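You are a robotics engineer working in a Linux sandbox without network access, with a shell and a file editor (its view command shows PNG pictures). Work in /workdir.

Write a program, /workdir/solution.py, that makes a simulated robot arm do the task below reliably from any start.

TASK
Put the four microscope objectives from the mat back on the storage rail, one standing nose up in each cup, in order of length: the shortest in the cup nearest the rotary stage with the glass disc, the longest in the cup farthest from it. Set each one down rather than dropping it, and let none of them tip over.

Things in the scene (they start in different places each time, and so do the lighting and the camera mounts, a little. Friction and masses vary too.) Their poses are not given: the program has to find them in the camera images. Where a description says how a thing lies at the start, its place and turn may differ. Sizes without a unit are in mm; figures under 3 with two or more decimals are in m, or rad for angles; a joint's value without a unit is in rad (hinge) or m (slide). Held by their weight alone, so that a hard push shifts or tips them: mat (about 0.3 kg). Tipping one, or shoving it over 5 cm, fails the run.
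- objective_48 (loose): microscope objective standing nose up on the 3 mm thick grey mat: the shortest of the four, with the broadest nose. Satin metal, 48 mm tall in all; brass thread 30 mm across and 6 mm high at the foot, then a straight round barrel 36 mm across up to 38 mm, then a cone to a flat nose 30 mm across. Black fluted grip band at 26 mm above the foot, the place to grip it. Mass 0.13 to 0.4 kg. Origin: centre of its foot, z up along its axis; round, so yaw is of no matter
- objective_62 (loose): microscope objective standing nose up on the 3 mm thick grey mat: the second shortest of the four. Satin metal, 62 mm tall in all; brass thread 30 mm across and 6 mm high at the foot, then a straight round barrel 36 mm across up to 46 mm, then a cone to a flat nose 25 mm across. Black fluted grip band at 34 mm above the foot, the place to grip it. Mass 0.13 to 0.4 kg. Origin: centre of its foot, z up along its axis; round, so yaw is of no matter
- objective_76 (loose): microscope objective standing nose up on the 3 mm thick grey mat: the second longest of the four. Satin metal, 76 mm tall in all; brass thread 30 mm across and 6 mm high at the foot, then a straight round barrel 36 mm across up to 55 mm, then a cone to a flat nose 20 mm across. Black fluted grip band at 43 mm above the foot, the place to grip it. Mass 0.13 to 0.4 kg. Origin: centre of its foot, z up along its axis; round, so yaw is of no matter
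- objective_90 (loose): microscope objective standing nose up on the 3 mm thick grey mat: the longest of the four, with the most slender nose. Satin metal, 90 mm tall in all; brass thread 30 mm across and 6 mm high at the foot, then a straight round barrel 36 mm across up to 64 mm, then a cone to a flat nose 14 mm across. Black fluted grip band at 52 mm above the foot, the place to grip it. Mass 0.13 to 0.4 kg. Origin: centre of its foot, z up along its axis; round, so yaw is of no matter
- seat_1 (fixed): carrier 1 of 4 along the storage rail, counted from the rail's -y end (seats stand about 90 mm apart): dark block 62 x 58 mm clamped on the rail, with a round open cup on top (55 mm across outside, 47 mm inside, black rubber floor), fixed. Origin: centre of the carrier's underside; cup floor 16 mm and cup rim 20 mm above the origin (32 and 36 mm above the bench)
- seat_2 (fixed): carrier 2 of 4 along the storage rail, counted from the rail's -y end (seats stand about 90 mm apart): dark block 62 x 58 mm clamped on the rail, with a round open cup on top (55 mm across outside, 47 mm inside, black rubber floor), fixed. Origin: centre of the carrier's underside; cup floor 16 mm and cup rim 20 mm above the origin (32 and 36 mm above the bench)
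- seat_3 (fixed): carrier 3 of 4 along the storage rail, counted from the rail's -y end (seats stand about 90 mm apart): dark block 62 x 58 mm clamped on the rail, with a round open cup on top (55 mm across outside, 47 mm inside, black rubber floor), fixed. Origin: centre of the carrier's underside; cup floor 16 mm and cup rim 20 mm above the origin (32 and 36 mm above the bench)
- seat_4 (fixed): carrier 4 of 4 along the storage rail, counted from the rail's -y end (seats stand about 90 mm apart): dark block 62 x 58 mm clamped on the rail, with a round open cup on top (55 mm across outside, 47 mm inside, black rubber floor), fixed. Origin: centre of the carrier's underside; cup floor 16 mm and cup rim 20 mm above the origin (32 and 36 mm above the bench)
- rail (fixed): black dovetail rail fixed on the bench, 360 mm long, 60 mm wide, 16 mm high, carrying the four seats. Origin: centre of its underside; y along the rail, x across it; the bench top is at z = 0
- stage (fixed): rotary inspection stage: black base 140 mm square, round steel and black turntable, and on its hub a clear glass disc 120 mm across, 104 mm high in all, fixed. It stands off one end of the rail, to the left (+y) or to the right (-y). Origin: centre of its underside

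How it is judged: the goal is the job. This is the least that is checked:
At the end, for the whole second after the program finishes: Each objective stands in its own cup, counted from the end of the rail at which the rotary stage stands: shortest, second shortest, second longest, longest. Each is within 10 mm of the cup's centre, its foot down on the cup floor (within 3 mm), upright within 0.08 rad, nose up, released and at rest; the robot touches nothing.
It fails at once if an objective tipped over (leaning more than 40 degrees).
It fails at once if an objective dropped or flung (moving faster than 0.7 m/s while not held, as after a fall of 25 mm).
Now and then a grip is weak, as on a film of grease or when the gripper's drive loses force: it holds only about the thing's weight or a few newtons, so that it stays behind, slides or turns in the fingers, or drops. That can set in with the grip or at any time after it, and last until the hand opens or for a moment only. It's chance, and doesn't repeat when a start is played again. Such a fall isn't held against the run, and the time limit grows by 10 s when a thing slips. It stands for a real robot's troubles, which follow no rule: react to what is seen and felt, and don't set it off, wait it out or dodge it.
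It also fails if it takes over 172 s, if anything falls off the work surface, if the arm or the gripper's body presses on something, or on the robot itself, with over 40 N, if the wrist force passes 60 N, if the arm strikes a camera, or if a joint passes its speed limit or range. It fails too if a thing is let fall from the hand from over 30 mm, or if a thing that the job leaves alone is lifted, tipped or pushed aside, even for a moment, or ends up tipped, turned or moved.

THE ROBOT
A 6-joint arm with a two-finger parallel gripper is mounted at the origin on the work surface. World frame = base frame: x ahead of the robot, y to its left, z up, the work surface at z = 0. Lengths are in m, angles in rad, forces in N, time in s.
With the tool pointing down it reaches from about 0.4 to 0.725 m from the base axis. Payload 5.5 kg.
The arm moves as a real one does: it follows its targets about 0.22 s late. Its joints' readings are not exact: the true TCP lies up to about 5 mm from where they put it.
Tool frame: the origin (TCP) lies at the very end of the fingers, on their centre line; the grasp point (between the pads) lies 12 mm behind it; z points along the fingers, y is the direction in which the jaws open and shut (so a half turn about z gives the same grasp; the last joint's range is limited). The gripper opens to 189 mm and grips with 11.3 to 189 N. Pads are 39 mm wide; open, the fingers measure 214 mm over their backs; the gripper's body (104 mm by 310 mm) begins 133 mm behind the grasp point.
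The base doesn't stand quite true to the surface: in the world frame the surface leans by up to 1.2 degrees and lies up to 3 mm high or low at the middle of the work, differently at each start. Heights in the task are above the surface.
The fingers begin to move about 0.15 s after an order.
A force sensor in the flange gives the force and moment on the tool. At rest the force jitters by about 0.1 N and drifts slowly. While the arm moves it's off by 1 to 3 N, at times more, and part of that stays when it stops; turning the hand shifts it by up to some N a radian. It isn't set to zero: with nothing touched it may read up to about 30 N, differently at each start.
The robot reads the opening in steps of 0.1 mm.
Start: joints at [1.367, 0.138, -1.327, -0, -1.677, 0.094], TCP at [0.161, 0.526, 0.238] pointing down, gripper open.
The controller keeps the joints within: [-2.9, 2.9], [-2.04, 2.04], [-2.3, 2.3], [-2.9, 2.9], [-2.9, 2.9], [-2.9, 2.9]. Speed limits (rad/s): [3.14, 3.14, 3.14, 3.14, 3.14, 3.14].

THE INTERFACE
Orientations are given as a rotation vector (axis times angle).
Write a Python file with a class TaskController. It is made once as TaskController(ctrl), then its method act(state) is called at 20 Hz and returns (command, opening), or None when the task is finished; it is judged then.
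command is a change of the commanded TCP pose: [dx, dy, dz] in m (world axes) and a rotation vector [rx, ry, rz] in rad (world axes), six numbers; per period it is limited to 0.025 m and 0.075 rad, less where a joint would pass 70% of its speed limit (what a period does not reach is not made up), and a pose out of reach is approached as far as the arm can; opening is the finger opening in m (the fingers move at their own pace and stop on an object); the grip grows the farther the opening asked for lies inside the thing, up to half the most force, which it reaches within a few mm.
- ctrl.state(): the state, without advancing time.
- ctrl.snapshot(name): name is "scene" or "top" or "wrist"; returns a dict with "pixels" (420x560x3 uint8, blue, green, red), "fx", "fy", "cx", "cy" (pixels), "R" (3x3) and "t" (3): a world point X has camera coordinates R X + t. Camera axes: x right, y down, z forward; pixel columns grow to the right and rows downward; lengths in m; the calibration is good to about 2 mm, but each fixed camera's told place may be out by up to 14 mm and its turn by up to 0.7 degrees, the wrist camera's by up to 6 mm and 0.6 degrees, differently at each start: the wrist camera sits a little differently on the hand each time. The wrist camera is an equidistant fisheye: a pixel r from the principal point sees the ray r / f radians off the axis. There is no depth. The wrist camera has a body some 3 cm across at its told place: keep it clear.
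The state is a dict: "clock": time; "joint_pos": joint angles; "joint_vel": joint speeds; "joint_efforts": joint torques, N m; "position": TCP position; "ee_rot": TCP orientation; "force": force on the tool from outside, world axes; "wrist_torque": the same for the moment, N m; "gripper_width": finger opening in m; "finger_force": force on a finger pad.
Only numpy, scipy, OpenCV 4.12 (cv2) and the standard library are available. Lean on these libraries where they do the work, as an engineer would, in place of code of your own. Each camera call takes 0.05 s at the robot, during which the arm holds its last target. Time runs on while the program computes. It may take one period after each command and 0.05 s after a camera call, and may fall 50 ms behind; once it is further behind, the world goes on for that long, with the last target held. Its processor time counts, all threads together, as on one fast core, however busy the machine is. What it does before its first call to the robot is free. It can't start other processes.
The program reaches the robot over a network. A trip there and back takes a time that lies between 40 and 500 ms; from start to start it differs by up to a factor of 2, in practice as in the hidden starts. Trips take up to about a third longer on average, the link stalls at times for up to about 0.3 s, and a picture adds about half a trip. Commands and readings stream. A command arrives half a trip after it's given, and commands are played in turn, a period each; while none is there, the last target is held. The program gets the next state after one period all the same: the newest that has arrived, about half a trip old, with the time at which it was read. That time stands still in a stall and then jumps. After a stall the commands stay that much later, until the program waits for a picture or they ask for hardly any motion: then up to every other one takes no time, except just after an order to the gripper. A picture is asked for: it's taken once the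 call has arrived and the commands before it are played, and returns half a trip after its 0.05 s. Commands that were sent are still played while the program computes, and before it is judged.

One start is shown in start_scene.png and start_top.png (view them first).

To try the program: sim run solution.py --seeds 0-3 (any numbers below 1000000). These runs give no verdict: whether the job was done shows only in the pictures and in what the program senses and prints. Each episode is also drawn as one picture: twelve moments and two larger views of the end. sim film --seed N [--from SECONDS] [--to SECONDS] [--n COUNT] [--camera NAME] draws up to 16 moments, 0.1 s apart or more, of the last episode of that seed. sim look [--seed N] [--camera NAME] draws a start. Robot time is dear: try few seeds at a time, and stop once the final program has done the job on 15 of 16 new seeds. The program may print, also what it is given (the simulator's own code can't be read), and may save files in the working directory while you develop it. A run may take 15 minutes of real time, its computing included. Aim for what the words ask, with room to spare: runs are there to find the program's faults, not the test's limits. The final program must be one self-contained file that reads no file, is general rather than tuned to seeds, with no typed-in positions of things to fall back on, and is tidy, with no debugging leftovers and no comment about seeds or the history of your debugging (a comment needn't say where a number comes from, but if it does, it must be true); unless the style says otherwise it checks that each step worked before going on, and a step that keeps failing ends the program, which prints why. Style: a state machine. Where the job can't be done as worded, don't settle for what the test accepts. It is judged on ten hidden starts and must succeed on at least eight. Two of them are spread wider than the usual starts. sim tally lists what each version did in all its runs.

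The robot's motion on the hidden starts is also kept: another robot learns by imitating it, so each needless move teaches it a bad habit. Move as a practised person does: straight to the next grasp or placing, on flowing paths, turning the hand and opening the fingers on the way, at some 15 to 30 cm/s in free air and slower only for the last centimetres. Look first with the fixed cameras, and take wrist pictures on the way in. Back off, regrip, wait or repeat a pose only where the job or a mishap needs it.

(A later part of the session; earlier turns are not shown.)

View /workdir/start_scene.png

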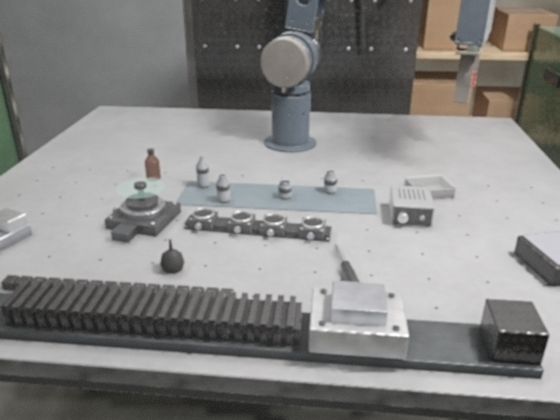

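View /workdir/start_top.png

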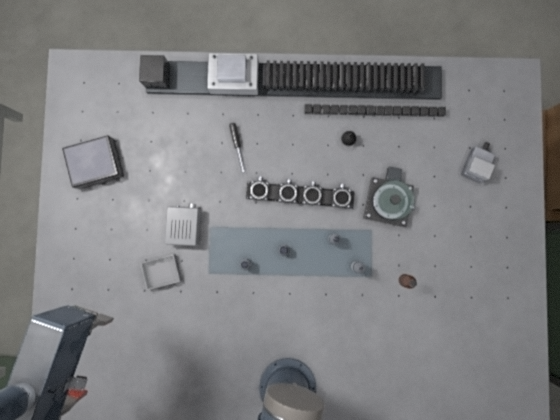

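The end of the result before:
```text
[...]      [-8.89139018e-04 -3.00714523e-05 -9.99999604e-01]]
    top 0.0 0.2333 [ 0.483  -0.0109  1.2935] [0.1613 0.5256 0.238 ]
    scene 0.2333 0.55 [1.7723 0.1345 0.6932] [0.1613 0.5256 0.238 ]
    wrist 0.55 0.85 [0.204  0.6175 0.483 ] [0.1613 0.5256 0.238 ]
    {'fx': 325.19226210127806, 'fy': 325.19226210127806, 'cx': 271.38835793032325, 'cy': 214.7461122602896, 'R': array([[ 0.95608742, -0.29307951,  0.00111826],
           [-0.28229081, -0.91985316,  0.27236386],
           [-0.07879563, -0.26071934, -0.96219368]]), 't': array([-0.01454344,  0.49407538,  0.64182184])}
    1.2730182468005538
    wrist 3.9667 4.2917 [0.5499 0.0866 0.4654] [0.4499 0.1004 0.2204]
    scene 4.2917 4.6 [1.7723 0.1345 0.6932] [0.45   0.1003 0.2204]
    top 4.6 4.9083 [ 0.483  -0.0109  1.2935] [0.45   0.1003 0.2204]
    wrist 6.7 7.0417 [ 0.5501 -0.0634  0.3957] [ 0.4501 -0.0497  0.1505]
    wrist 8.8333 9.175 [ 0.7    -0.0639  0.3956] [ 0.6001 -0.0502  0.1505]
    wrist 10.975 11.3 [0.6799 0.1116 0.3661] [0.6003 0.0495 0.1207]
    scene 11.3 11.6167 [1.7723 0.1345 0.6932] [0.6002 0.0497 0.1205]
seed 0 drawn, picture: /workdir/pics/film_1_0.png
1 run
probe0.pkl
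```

```bash
cd /workdir; python3 -c "
import cv2,numpy as np,pickle
from scipy.spatial.transform import Rotation as Ro
np.set_printoptions(precision=4,suppress=True,linewidth=150)
P,L=pickle.load(open('data/probe0.pkl','rb'))
W=[cv2.resize(p['pixels'],None,fx=1.7,fy=1.7,interpolation=cv2.INTER_CUBIC) for n,p,*_ in P[3:] if n=='wrist']
cv2.imwrite('m.png',np.vstack([np.hstack(W[:2]),np.hstack(W[2:])]))
W=[cv2.resize(p['pixels'][y:y+210,80:480],None,fx=2.4,fy=2.4,interpolation=cv2.INTER_CUBIC) for (n,p,*_),y in zip([P[0],P[1],P[4],P[-1]],[100,80,60,60])]
cv2.imwrite('m2.png',np.vstack([np.hstack(W[:2]),np.hstack(W[2:])]))
for n,p,st,_ in P:
  R=Ro.from_rotvec(st['ee_rot']).as_matrix()
  print(n,p['fx'],p['fy'],p['cx'],p['cy'],R.T@(-p['R'].T@p['t']-st['position']),Ro.from_matrix(R.T@p['R'].T).as_rotvec(),st['joint_pos'],st['gripper_width'])
c=L[0][0]['position'].copy()
for i,(st,r) in enumerate(L[:100]):
  c=c+r[0][:3]
  print(i,st['clock'],c,st['position'],st['gripper_width'],st['force'])
"
```

View /workdir/m.png

View /workdir/m2.png

```text
top 389.9663703209784 389.9663703209784 286.51679827581535 211.27783190193756 [-0.4194  0.4649 -1.0551] [0.0282 0.0876 2.8558] [ 1.3666  0.138  -1.3278  0.0001 -1.6767  0.0936] 0.18854
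scene 536.5048432198305 536.5048432198305 275.0836970071745 205.70563551449646 [ 0.0983  1.6549 -0.4553] [ 1.08   -0.1988 -0.3762] [ 1.3666  0.138  -1.3278  0.0001 -1.6767  0.0936] 0.18854
wrist 325.19226210127806 325.19226210127806 271.38835793032325 214.7461122602896 [ 0.1002  0.0138 -0.2451] [-0.2167 -0.2149  1.5598] [ 1.3666  0.138  -1.3278  0.0001 -1.6767  0.0936] 0.18854
wrist 325.19226210127806 325.19226210127806 271.38835793032325 214.7461122602896 [ 0.1001  0.0137 -0.245 ] [-0.2169 -0.2149  1.5596] [ 0.3311 -0.1087 -1.6127  0.0001 -1.6369  0.3309] 0.06996000000000001
scene 536.5048432198305 536.5048432198305 275.0836970071745 205.70563551449646 [ 1.3226 -0.0342 -0.472 ] [ 0.833  -0.8917 -1.5032] [ 0.3309 -0.1086 -1.6126  0.0001 -1.6369  0.3309] 0.06996000000000001
top 389.9663703209784 389.9663703209784 286.51679827581535 211.27783190193756 [ 0.0337  0.1108 -1.0732] [0.056  0.0417 1.5836] [ 0.3309 -0.1086 -1.6126  0.0001 -1.6369  0.3309] 0.06996000000000001
wrist 325.19226210127806 325.19226210127806 271.38835793032325 214.7461122602896 [ 0.1002  0.0137 -0.2452] [-0.2166 -0.2148  1.5598] [ 0.0036 -0.1307 -1.7729  0.0001 -1.4986  0.0035] 0.06996000000000001
wrist 325.19226210127806 325.19226210127806 271.38835793032325 214.7461122602896 [ 0.1001  0.0138 -0.2451] [-0.2166 -0.2148  1.5598] [ 0.0025  0.274  -1.3467 -0.0007 -1.5199  0.0026] 0.03597
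wrist 325.19226210127806 325.19226210127806 271.38835793032325 214.7461122602896 [ 0.1001  0.0141 -0.2454] [-0.2166 -0.2147  1.5606] [ 0.1683  0.2809 -1.3982 -0.0007 -1.4617 -0.6314] 0.09999000000000001
scene 536.5048432198305 536.5048432198305 275.0836970071745 205.70563551449646 [ 0.8775  0.7823 -0.5719] [ 1.0284 -0.4577 -0.7989] [ 0.1684  0.281  -1.3985 -0.0006 -1.4615 -0.6316] 0.09999000000000001
0 0.0 [0.1616 0.5251 0.238 ] [0.1613 0.5256 0.238 ] 0.18854 [ 3.1366  5.713  -9.5491]
1 0.9167 [0.1626 0.5236 0.238 ] [0.1613 0.5256 0.238 ] 0.18854 [ 3.2817  5.8634 -9.4801]
2 0.9667 [0.1643 0.5212 0.2378] [0.1613 0.5256 0.238 ] 0.18854 [ 3.1179  5.457  -9.4584]
3 1.0083 [0.1665 0.5179 0.2377] [0.1613 0.5256 0.238 ] 0.18854 [ 3.246   5.6762 -9.7263]
4 1.0667 [0.1694 0.5137 0.2375] [0.1613 0.5256 0.238 ] 0.18854 [ 3.1761  5.7639 -9.5171]
5 1.1167 [0.1727 0.5087 0.2373] [0.1613 0.5256 0.238 ] 0.18854 [ 3.1038  5.8599 -9.5833]
6 1.1583 [0.1767 0.5029 0.2371] [0.1613 0.5256 0.238 ] 0.18854 [  3.1951   5.6653 -10.717 ]
7 1.2083 [0.1811 0.4964 0.2368] [0.1613 0.5257 0.2384] 0.18744 [ 3.4853  6.3487 -9.9959]
8 1.2583 [0.186  0.4892 0.2365] [0.1614 0.5257 0.2391] 0.17842 [  2.3989   5.9475 -10.2135]
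9 1.3167 [0.1913 0.4814 0.2362] [0.1622 0.525  0.24  ] 0.16313 [ 1.455   7.1585 -9.1991]
10 1.3667 [0.197  0.4729 0.2358] [0.1634 0.5229 0.24  ] 0.14883000000000002 [ 1.8632  8.6123 -9.8376]
11 1.4167 [0.2032 0.4639 0.2354] [0.1651 0.5198 0.2397] 0.13398000000000002 [  1.6904   7.2785 -10.3443]
12 1.4583 [0.2097 0.4543 0.235 ] [0.167  0.5169 0.2393] 0.12155 [  2.3711   6.5994 -10.3897]
13 1.5167 [0.2165 0.4442 0.2346] [0.1704 0.5121 0.2389] 0.10406 [ 2.6851  7.9702 -9.7838]
14 1.5667 [0.2236 0.4337 0.2341] [0.1739 0.5072 0.2385] 0.0891 [ 1.6226  7.1775 -9.7626]
15 1.6083 [0.231  0.4228 0.2337] [0.1772 0.5025 0.2382] 0.07832 [ 2.84    8.2538 -9.0777]
16 1.6667 [0.2387 0.4115 0.2332] [0.1823 0.4951 0.2378] 0.07249 [ 3.3985  6.43   -9.569 ]
17 1.7167 [0.2466 0.3999 0.2327] [0.1873 0.488  0.2374] 0.07084 [  3.7605   8.3076 -10.032 ]
18 1.7583 [0.2547 0.388  0.2322] [0.1917 0.4817 0.2371] 0.0704 [  2.9477   7.3051 -10.7541]
19 1.8167 [0.2629 0.3758 0.2317] [0.1984 0.4721 0.2367] 0.07007000000000001 [  3.2296   6.9572 -10.6337]
20 1.8667 [0.2713 0.3635 0.2312] [0.2045 0.4633 0.2364] 0.07007000000000001 [ 4.2857  6.3585 -9.743 ]
21 1.9167 [0.2798 0.3509 0.2306] [0.2109 0.4539 0.236 ] 0.06996000000000001 [ 5.1142  6.3158 -9.0619]
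22 1.9667 [0.2883 0.3383 0.2301] [0.2177 0.4441 0.2357] 0.06996000000000001 [ 5.3392  5.2131 -9.8996]
23 2.0167 [0.297  0.3256 0.2296] [0.2248 0.4338 0.2353] 0.06996000000000001 [ 4.3683  5.8893 -9.4306]
24 2.0667 [0.3056 0.3128 0.229 ] [0.2322 0.4231 0.2348] 0.06996000000000001 [  4.7811   5.0018 -10.3559]
25 2.1083 [0.3143 0.3001 0.2285] [0.2385 0.4139 0.2344] 0.06996000000000001 [ 4.8162  6.224  -9.3471]
26 2.1583 [0.3229 0.2873 0.2279] [0.2463 0.4026 0.234 ] 0.06996000000000001 [  4.0801   5.8212 -10.4221]
27 2.2167 [0.3315 0.2747 0.2274] [0.2557 0.389  0.2334] 0.06996000000000001 [ 3.6477  4.1668 -9.3088]
28 2.2667 [0.34   0.2622 0.2269] [0.2638 0.377  0.2329] 0.06996000000000001 [ 5.1944  6.0167 -8.6044]
29 2.3083 [0.3484 0.2498 0.2263] [0.2708 0.3669 0.2324] 0.06996000000000001 [ 5.6567  6.2707 -7.9204]
30 2.3667 [0.3566 0.2377 0.2258] [0.2806 0.3526 0.2318] 0.06996000000000001 [  5.1      4.832  -10.3321]
31 2.4167 [0.3647 0.2258 0.2253] [0.2891 0.3402 0.2312] 0.06996000000000001 [ 6.6858  4.925  -9.5928]
32 2.4667 [0.3726 0.2142 0.2248] [0.2976 0.3277 0.2306] 0.06996000000000001 [ 6.4589  4.8764 -9.4398]
33 2.5167 [0.3802 0.2029 0.2244] [0.3062 0.315  0.2301] 0.06996000000000001 [  5.6543   3.5541 -10.1746]
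34 2.55 [0.3876 0.1919 0.2239] [0.3119 0.3066 0.2297] 0.06996000000000001 [ 6.7328  3.8755 -9.7062]
35 2.6083 [0.3948 0.1814 0.2235] [0.3217 0.2918 0.229 ] 0.06996000000000001 [  6.3756   2.5103 -10.0673]
36 2.6667 [0.4016 0.1714 0.223 ] [0.3316 0.2774 0.2284] 0.06996000000000001 [  7.3923   3.5763 -10.1068]
37 2.7167 [0.4081 0.1618 0.2226] [0.34   0.265  0.2278] 0.06996000000000001 [  8.0788   5.3055 -11.3156]
38 2.7667 [0.4142 0.1527 0.2222] [0.3482 0.2528 0.2273] 0.06996000000000001 [  9.1302   4.9334 -11.3932]
39 2.8167 [0.42   0.1443 0.2219] [0.3563 0.2408 0.2267] 0.06996000000000001 [ 8.2056  3.0745 -9.6125]
40 2.8583 [0.4253 0.1364 0.2215] [0.3629 0.231  0.2264] 0.06996000000000001 [ 7.9675  1.5816 -9.8842]
41 2.9167 [0.4302 0.1292 0.2212] [0.3719 0.2175 0.2263] 0.06996000000000001 [ 10.0596   2.4266 -10.4179]
42 2.9667 [0.4346 0.1227 0.221 ] [0.3791 0.206  0.2259] 0.06996000000000001 [ 9.2683  2.5327 -7.6374]
43 3.0083 [0.4385 0.1169 0.2207] [0.3845 0.1965 0.225 ] 0.06996000000000001 [ 6.5421 -0.4344 -8.4612]
44 3.0667 [0.4419 0.1119 0.2205] [0.3914 0.1836 0.2229] 0.06996000000000001 [ 8.6263  2.0185 -8.6792]
45 3.1083 [0.4448 0.1077 0.2203] [0.3961 0.1747 0.2215] 0.06996000000000001 [  9.2483   2.0036 -11.0697]
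46 3.1667 [0.447  0.1044 0.2202] [0.4031 0.1634 0.2206] 0.06996000000000001 [  7.9382   0.5415 -11.0226]
47 3.2083 [0.4487 0.102  0.2201] [0.408  0.1558 0.2201] 0.06996000000000001 [ 8.2346 -0.5249 -9.9107]
48 3.2667 [0.4497 0.1005 0.22  ] [0.4145 0.146  0.2197] 0.06996000000000001 [ 9.255   0.0448 -8.7306]
49 3.3083 [0.45 0.1  0.22] [0.4188 0.1394 0.2194] 0.06996000000000001 [ 10.0198  -1.1984 -10.1394]
50 3.3667 [0.45 0.1  0.22] [0.4243 0.131  0.2191] 0.06996000000000001 [ 8.8249 -1.5408 -9.8779]
51 3.4083 [0.45 0.1  0.22] [0.4279 0.1256 0.2188] 0.06996000000000001 [ 7.9014 -0.7416 -9.2947]
52 3.4667 [0.45 0.1  0.22] [0.4324 0.1187 0.2186] 0.06996000000000001 [  8.1345  -0.5273 -10.1098]
53 3.5083 [0.45 0.1  0.22] [0.4355 0.1146 0.2186] 0.06996000000000001 [  9.476   -0.3617 -10.9719]
54 3.5667 [0.45 0.1  0.22] [0.4395 0.11   0.2189] 0.06996000000000001 [ 9.141  -2.1312 -9.8532]
55 3.6083 [0.45 0.1  0.22] [0.442  0.1074 0.2191] 0.06996000000000001 [  9.0439  -0.7293 -11.2552]
56 3.6667 [0.45 0.1  0.22] [0.4446 0.1047 0.2195] 0.06996000000000001 [ 8.8837 -0.8747 -9.7787]
57 3.7167 [0.45 0.1  0.22] [0.4462 0.1032 0.2197] 0.06996000000000001 [ 8.8138 -0.7919 -9.9851]
58 3.75 [0.45 0.1  0.22] [0.447  0.1024 0.2198] 0.06996000000000001 [  8.8895  -0.3623 -10.3362]
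59 3.8167 [0.45 0.1  0.22] [0.4482 0.1015 0.22  ] 0.06996000000000001 [ 9.4188 -0.5103 -9.6332]
60 3.8667 [0.45 0.1  0.22] [0.4487 0.1011 0.2201] 0.06996000000000001 [ 8.6969 -0.4832 -9.8622]
61 3.9167 [0.45 0.1  0.22] [0.4491 0.1008 0.2201] 0.06996000000000001 [  8.6026  -0.168  -10.0746]
62 3.9667 [0.45   0.0992 0.2196] [0.4494 0.1007 0.2202] 0.06996000000000001 [ 8.2727 -0.2034 -9.9053]
63 4.9583 [0.45   0.097  0.2186] [0.45   0.1003 0.2204] 0.06996000000000001 [ 8.3434  0.1382 -9.8639]
64 5.0 [0.45   0.0936 0.217 ] [0.45   0.1003 0.2204] 0.06996000000000001 [ 8.2729  0.1208 -9.7168]
65 5.0583 [0.45   0.0889 0.2148] [0.45   0.1003 0.2204] 0.06996000000000001 [  8.3527   0.1061 -10.0202]
66 5.1083 [0.45   0.0832 0.2122] [0.45   0.1003 0.2204] 0.06996000000000001 [ 8.2611 -0.1049 -9.6306]
67 5.15 [0.45   0.0766 0.2091] [0.45   0.1003 0.2204] 0.06996000000000001 [ 8.2268  0.1133 -9.906 ]
68 5.2 [0.45   0.0692 0.2056] [0.45   0.1003 0.2204] 0.06996000000000001 [  8.2959  -0.153  -10.1213]
69 5.2583 [0.45   0.0611 0.2019] [0.4502 0.0999 0.2204] 0.06996000000000001 [ 8.2635  0.1805 -9.6214]
70 5.3083 [0.45   0.0525 0.1979] [0.4509 0.0992 0.2204] 0.06996000000000001 [  8.6047   0.439  -10.5881]
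71 5.3583 [0.45   0.0436 0.1937] [0.4519 0.0978 0.2204] 0.06996000000000001 [ 7.9415  1.1478 -9.2973]
72 5.4083 [0.45   0.0344 0.1894] [0.4531 0.0956 0.22  ] 0.06996000000000001 [ 9.4883  2.0968 -8.6704]
73 5.4583 [0.45  0.025 0.185] [0.4532 0.092  0.2182] 0.06996000000000001 [ 8.5293  1.0056 -8.4303]
74 5.5 [0.45   0.0156 0.1806] [0.4529 0.0881 0.2162] 0.06996000000000001 [ 8.1246  0.5156 -9.0273]
75 5.5583 [0.45   0.0064 0.1763] [0.4524 0.0816 0.2128] 0.06996000000000001 [ 8.9155  1.1562 -8.0039]
76 5.5917 [ 0.45   -0.0025  0.1721] [0.4521 0.0774 0.2107] 0.06996000000000001 [ 7.5546  1.499  -8.4642]
77 5.65 [ 0.45   -0.0111  0.1681] [0.4517 0.0692 0.2066] 0.06996000000000001 [ 7.7933  0.6324 -8.5976]
78 5.7083 [ 0.45   -0.0192  0.1644] [0.4516 0.0603 0.2024] 0.06996000000000001 [ 9.4741 -0.787  -8.4   ]
79 5.7583 [ 0.45   -0.0266  0.1609] [0.4516 0.0521 0.1986] 0.06996000000000001 [ 8.8097 -0.3877 -9.1745]
80 5.8083 [ 0.45   -0.0332  0.1578] [0.4517 0.0436 0.1946] 0.06996000000000001 [ 9.4246  0.2391 -8.8886]
81 5.85 [ 0.45   -0.0389  0.1552] [0.4517 0.0362 0.1912] 0.06996000000000001 [ 9.105  -0.2395 -9.8052]
82 5.9083 [ 0.45   -0.0436  0.153 ] [0.4517 0.0258 0.1863] 0.06996000000000001 [ 9.3502 -0.6837 -8.9739]
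83 5.9583 [ 0.45   -0.047   0.1514] [0.4518 0.0168 0.1822] 0.06996000000000001 [ 9.6479 -0.0553 -8.8391]
84 5.9917 [ 0.45   -0.0492  0.1504] [0.4518 0.0109 0.1794] 0.06996000000000001 [10.0559  0.7487 -9.153 ]
85 6.0583 [ 0.45 -0.05  0.15] [ 0.4517 -0.0006  0.1741] 0.06996000000000001 [  9.5487  -0.2017 -10.1055]
86 6.1083 [ 0.45 -0.05  0.15] [ 0.4517 -0.0088  0.1704] 0.06996000000000001 [ 8.9896 -0.3721 -9.6041]
87 6.15 [ 0.45 -0.05  0.15] [ 0.4518 -0.0153  0.1677] 0.06996000000000001 [ 8.5387 -0.3125 -9.1809]
88 6.2083 [ 0.45 -0.05  0.15] [ 0.4518 -0.0236  0.1643] 0.06996000000000001 [ 8.0372 -1.6939 -9.6119]
89 6.25 [ 0.45 -0.05  0.15] [ 0.4519 -0.0289  0.1622] 0.06996000000000001 [ 7.975  -1.3175 -9.6014]
90 6.3 [ 0.45 -0.05  0.15] [ 0.4518 -0.0345  0.1599] 0.06996000000000001 [ 7.8454 -2.0854 -9.4008]
91 6.3583 [ 0.45 -0.05  0.15] [ 0.4515 -0.0397  0.1572] 0.06996000000000001 [ 8.7593 -1.7267 -9.9069]
92 6.4083 [ 0.45 -0.05  0.15] [ 0.4511 -0.043   0.1553] 0.06996000000000001 [  8.5845  -1.3538 -10.1348]
93 6.4583 [ 0.45 -0.05  0.15] [ 0.4509 -0.0453  0.1539] 0.06996000000000001 [  8.5787  -1.0517 -10.2158]
94 6.5083 [ 0.45 -0.05  0.15] [ 0.4507 -0.0469  0.1529] 0.06996000000000001 [ 7.7136 -1.0712 -9.9246]
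95 6.5583 [ 0.45 -0.05  0.15] [ 0.4505 -0.0479  0.1521] 0.06996000000000001 [ 8.0464 -1.1575 -9.9678]
96 6.6 [ 0.45 -0.05  0.15] [ 0.4504 -0.0484  0.1517] 0.06996000000000001 [ 8.6378 -0.5881 -9.6413]
97 6.6583 [ 0.45 -0.05  0.15] [ 0.4504 -0.0489  0.1513] 0.06996000000000001 [ 9.1238  0.105  -9.4631]
98 6.7 [ 0.4508 -0.05    0.15  ] [ 0.4503 -0.0492  0.1511] 0.06996000000000001 [ 9.16    0.1503 -9.4608]
99 7.0833 [ 0.453 -0.05   0.15 ] [ 0.4501 -0.0497  0.1505] 0.06996000000000001 [ 8.8144  0.2215 -9.7364]
```

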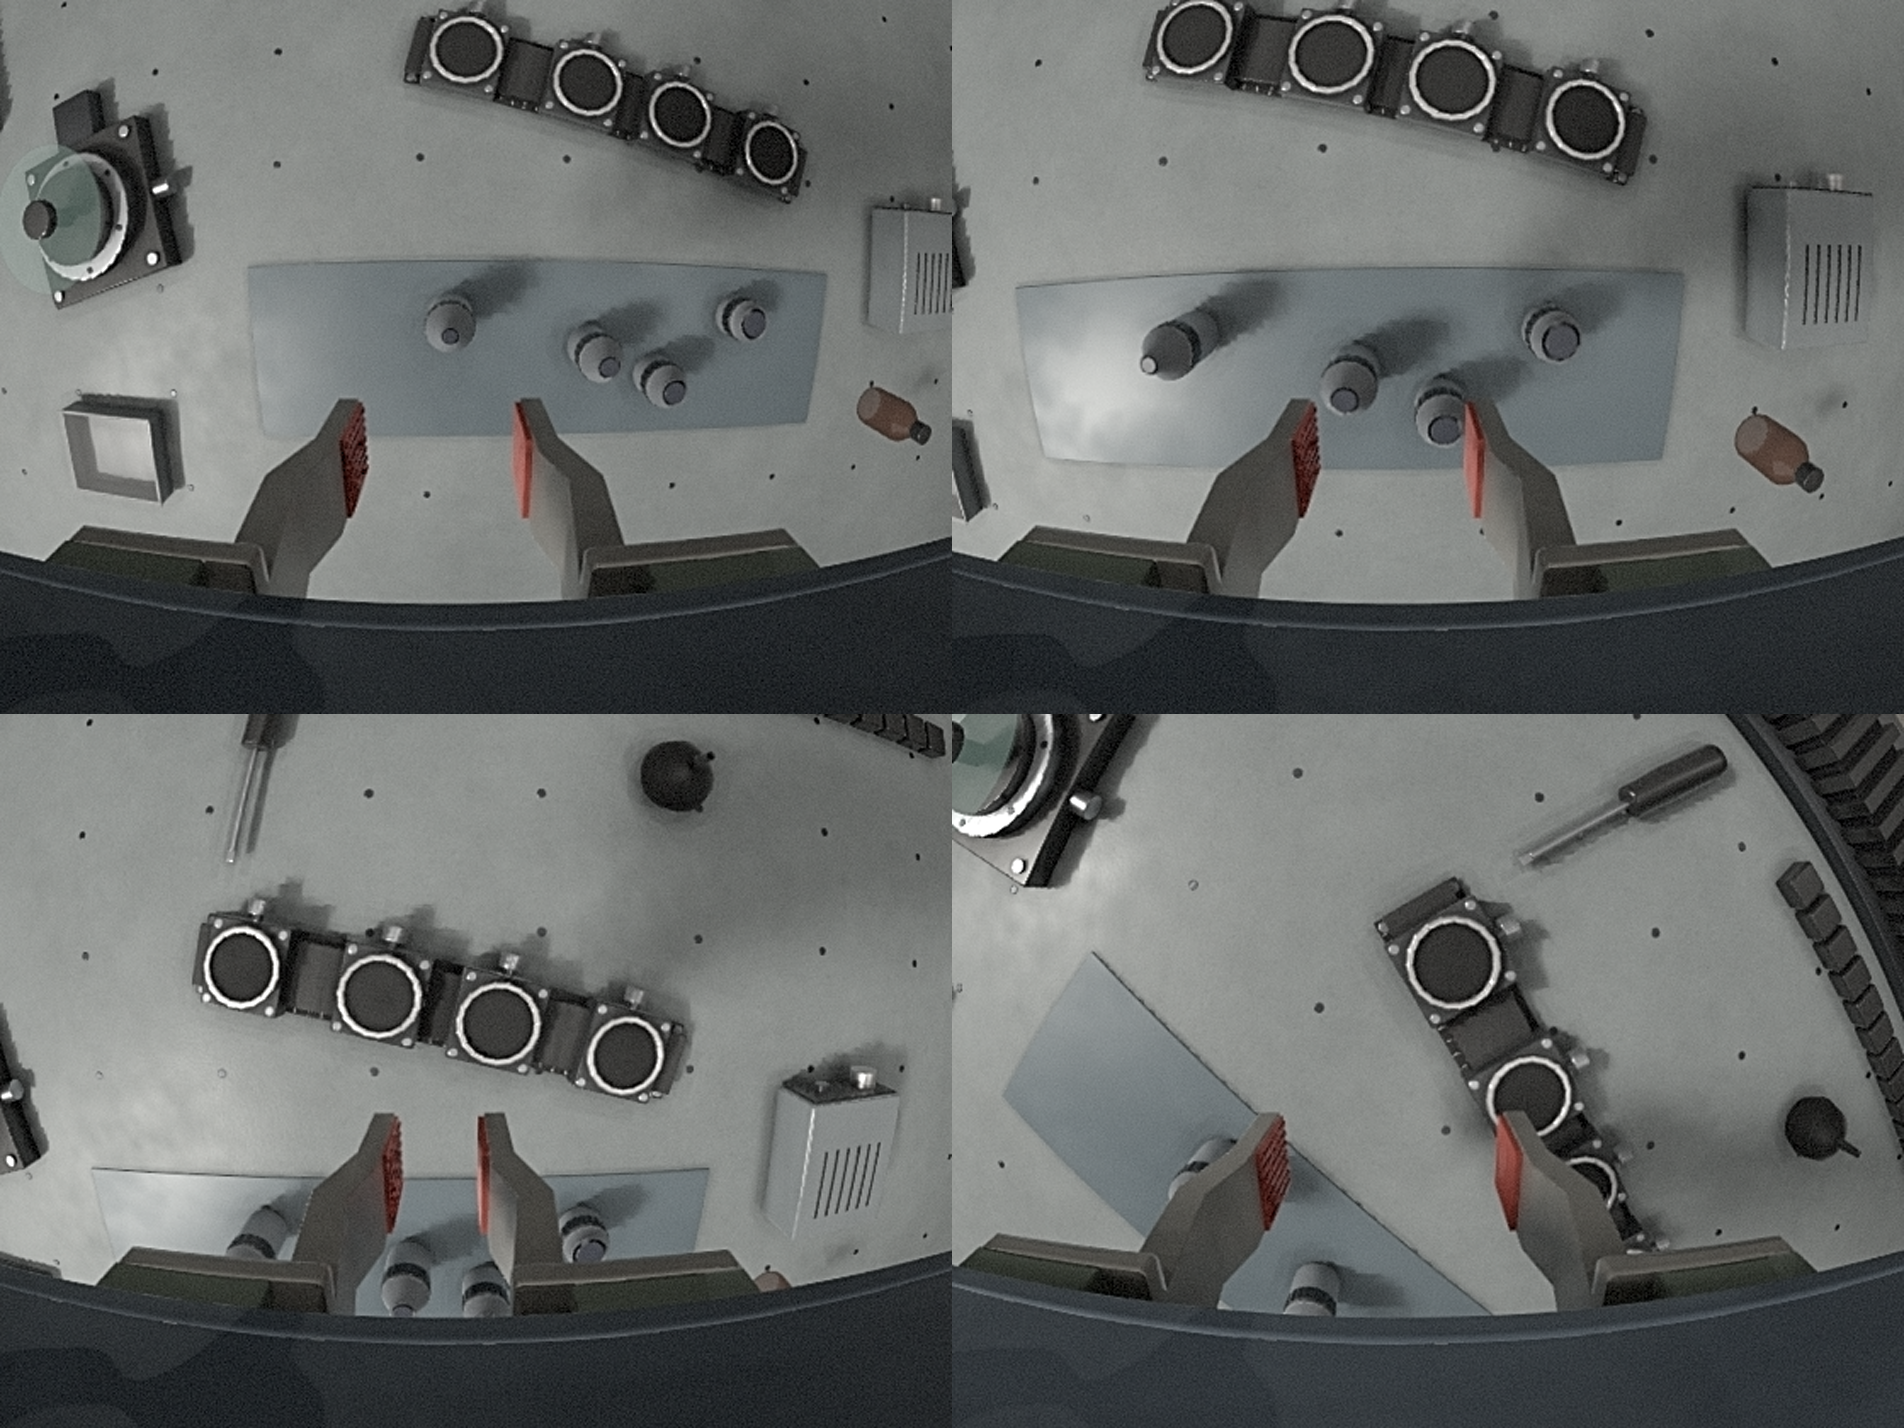

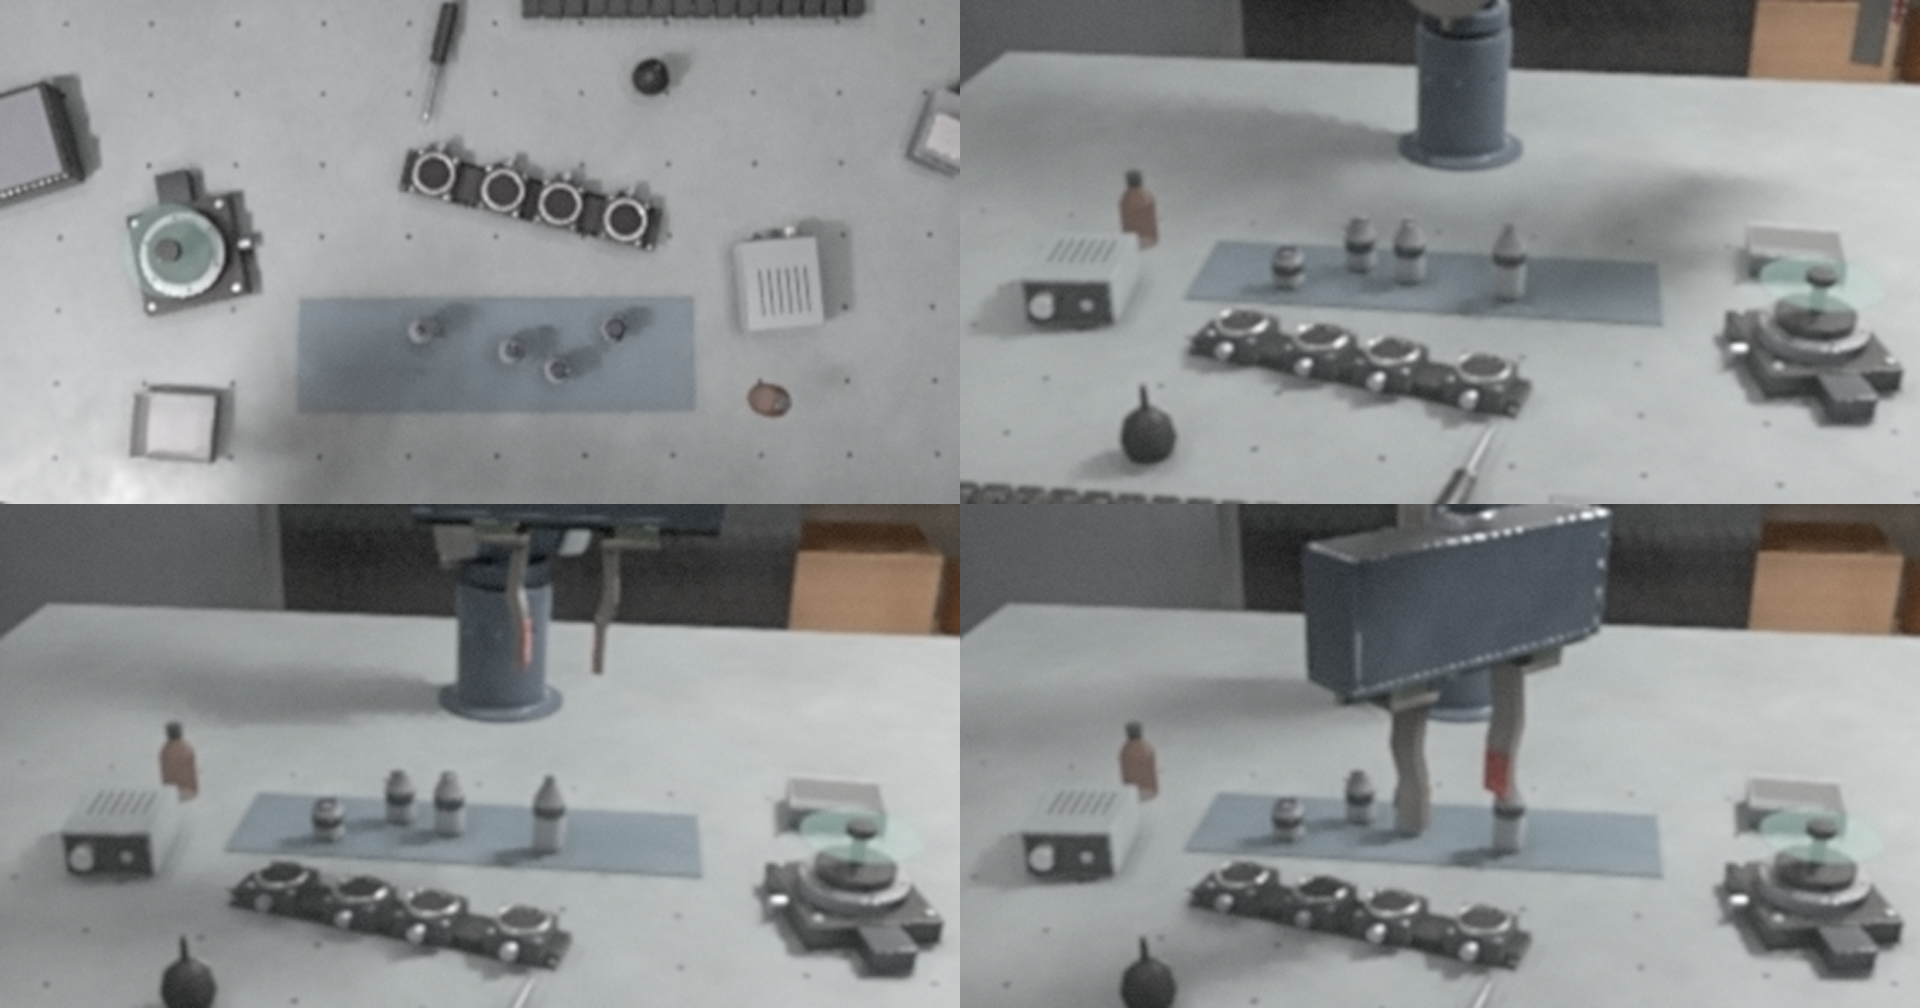

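```bash
cd /workdir; for s in $(seq 3 18); do sim look --seed $s --camera top >/dev/null; done; python3 -c "
import cv2,numpy as np,pickle
I=[cv2.resize(cv2.imread(f'pics/look_{i}.png')[100:320,110:460],None,fx=1.4,fy=1.4) for i in range(10,26)]
cv2.imwrite('m.png',np.vstack([np.hstack(I[k*4:k*4+4]) for k in range(4)]))
P,L=pickle.load(open('data/probe0.pkl','rb'))
a=cv2.resize(P[6][1]['pixels'][160:320,90:410],None,fx=6,fy=6,interpolation=cv2.INTER_CUBIC)
b=cv2.resize(P[2][1]['pixels'][220:320,100:420],None,fx=6,fy=6,interpolation=cv2.INTER_CUBIC)
cv2.imwrite('m2.png',np.vstack([a,b]))
"
```

View /workdir/m.png

View /workdir/m2.png

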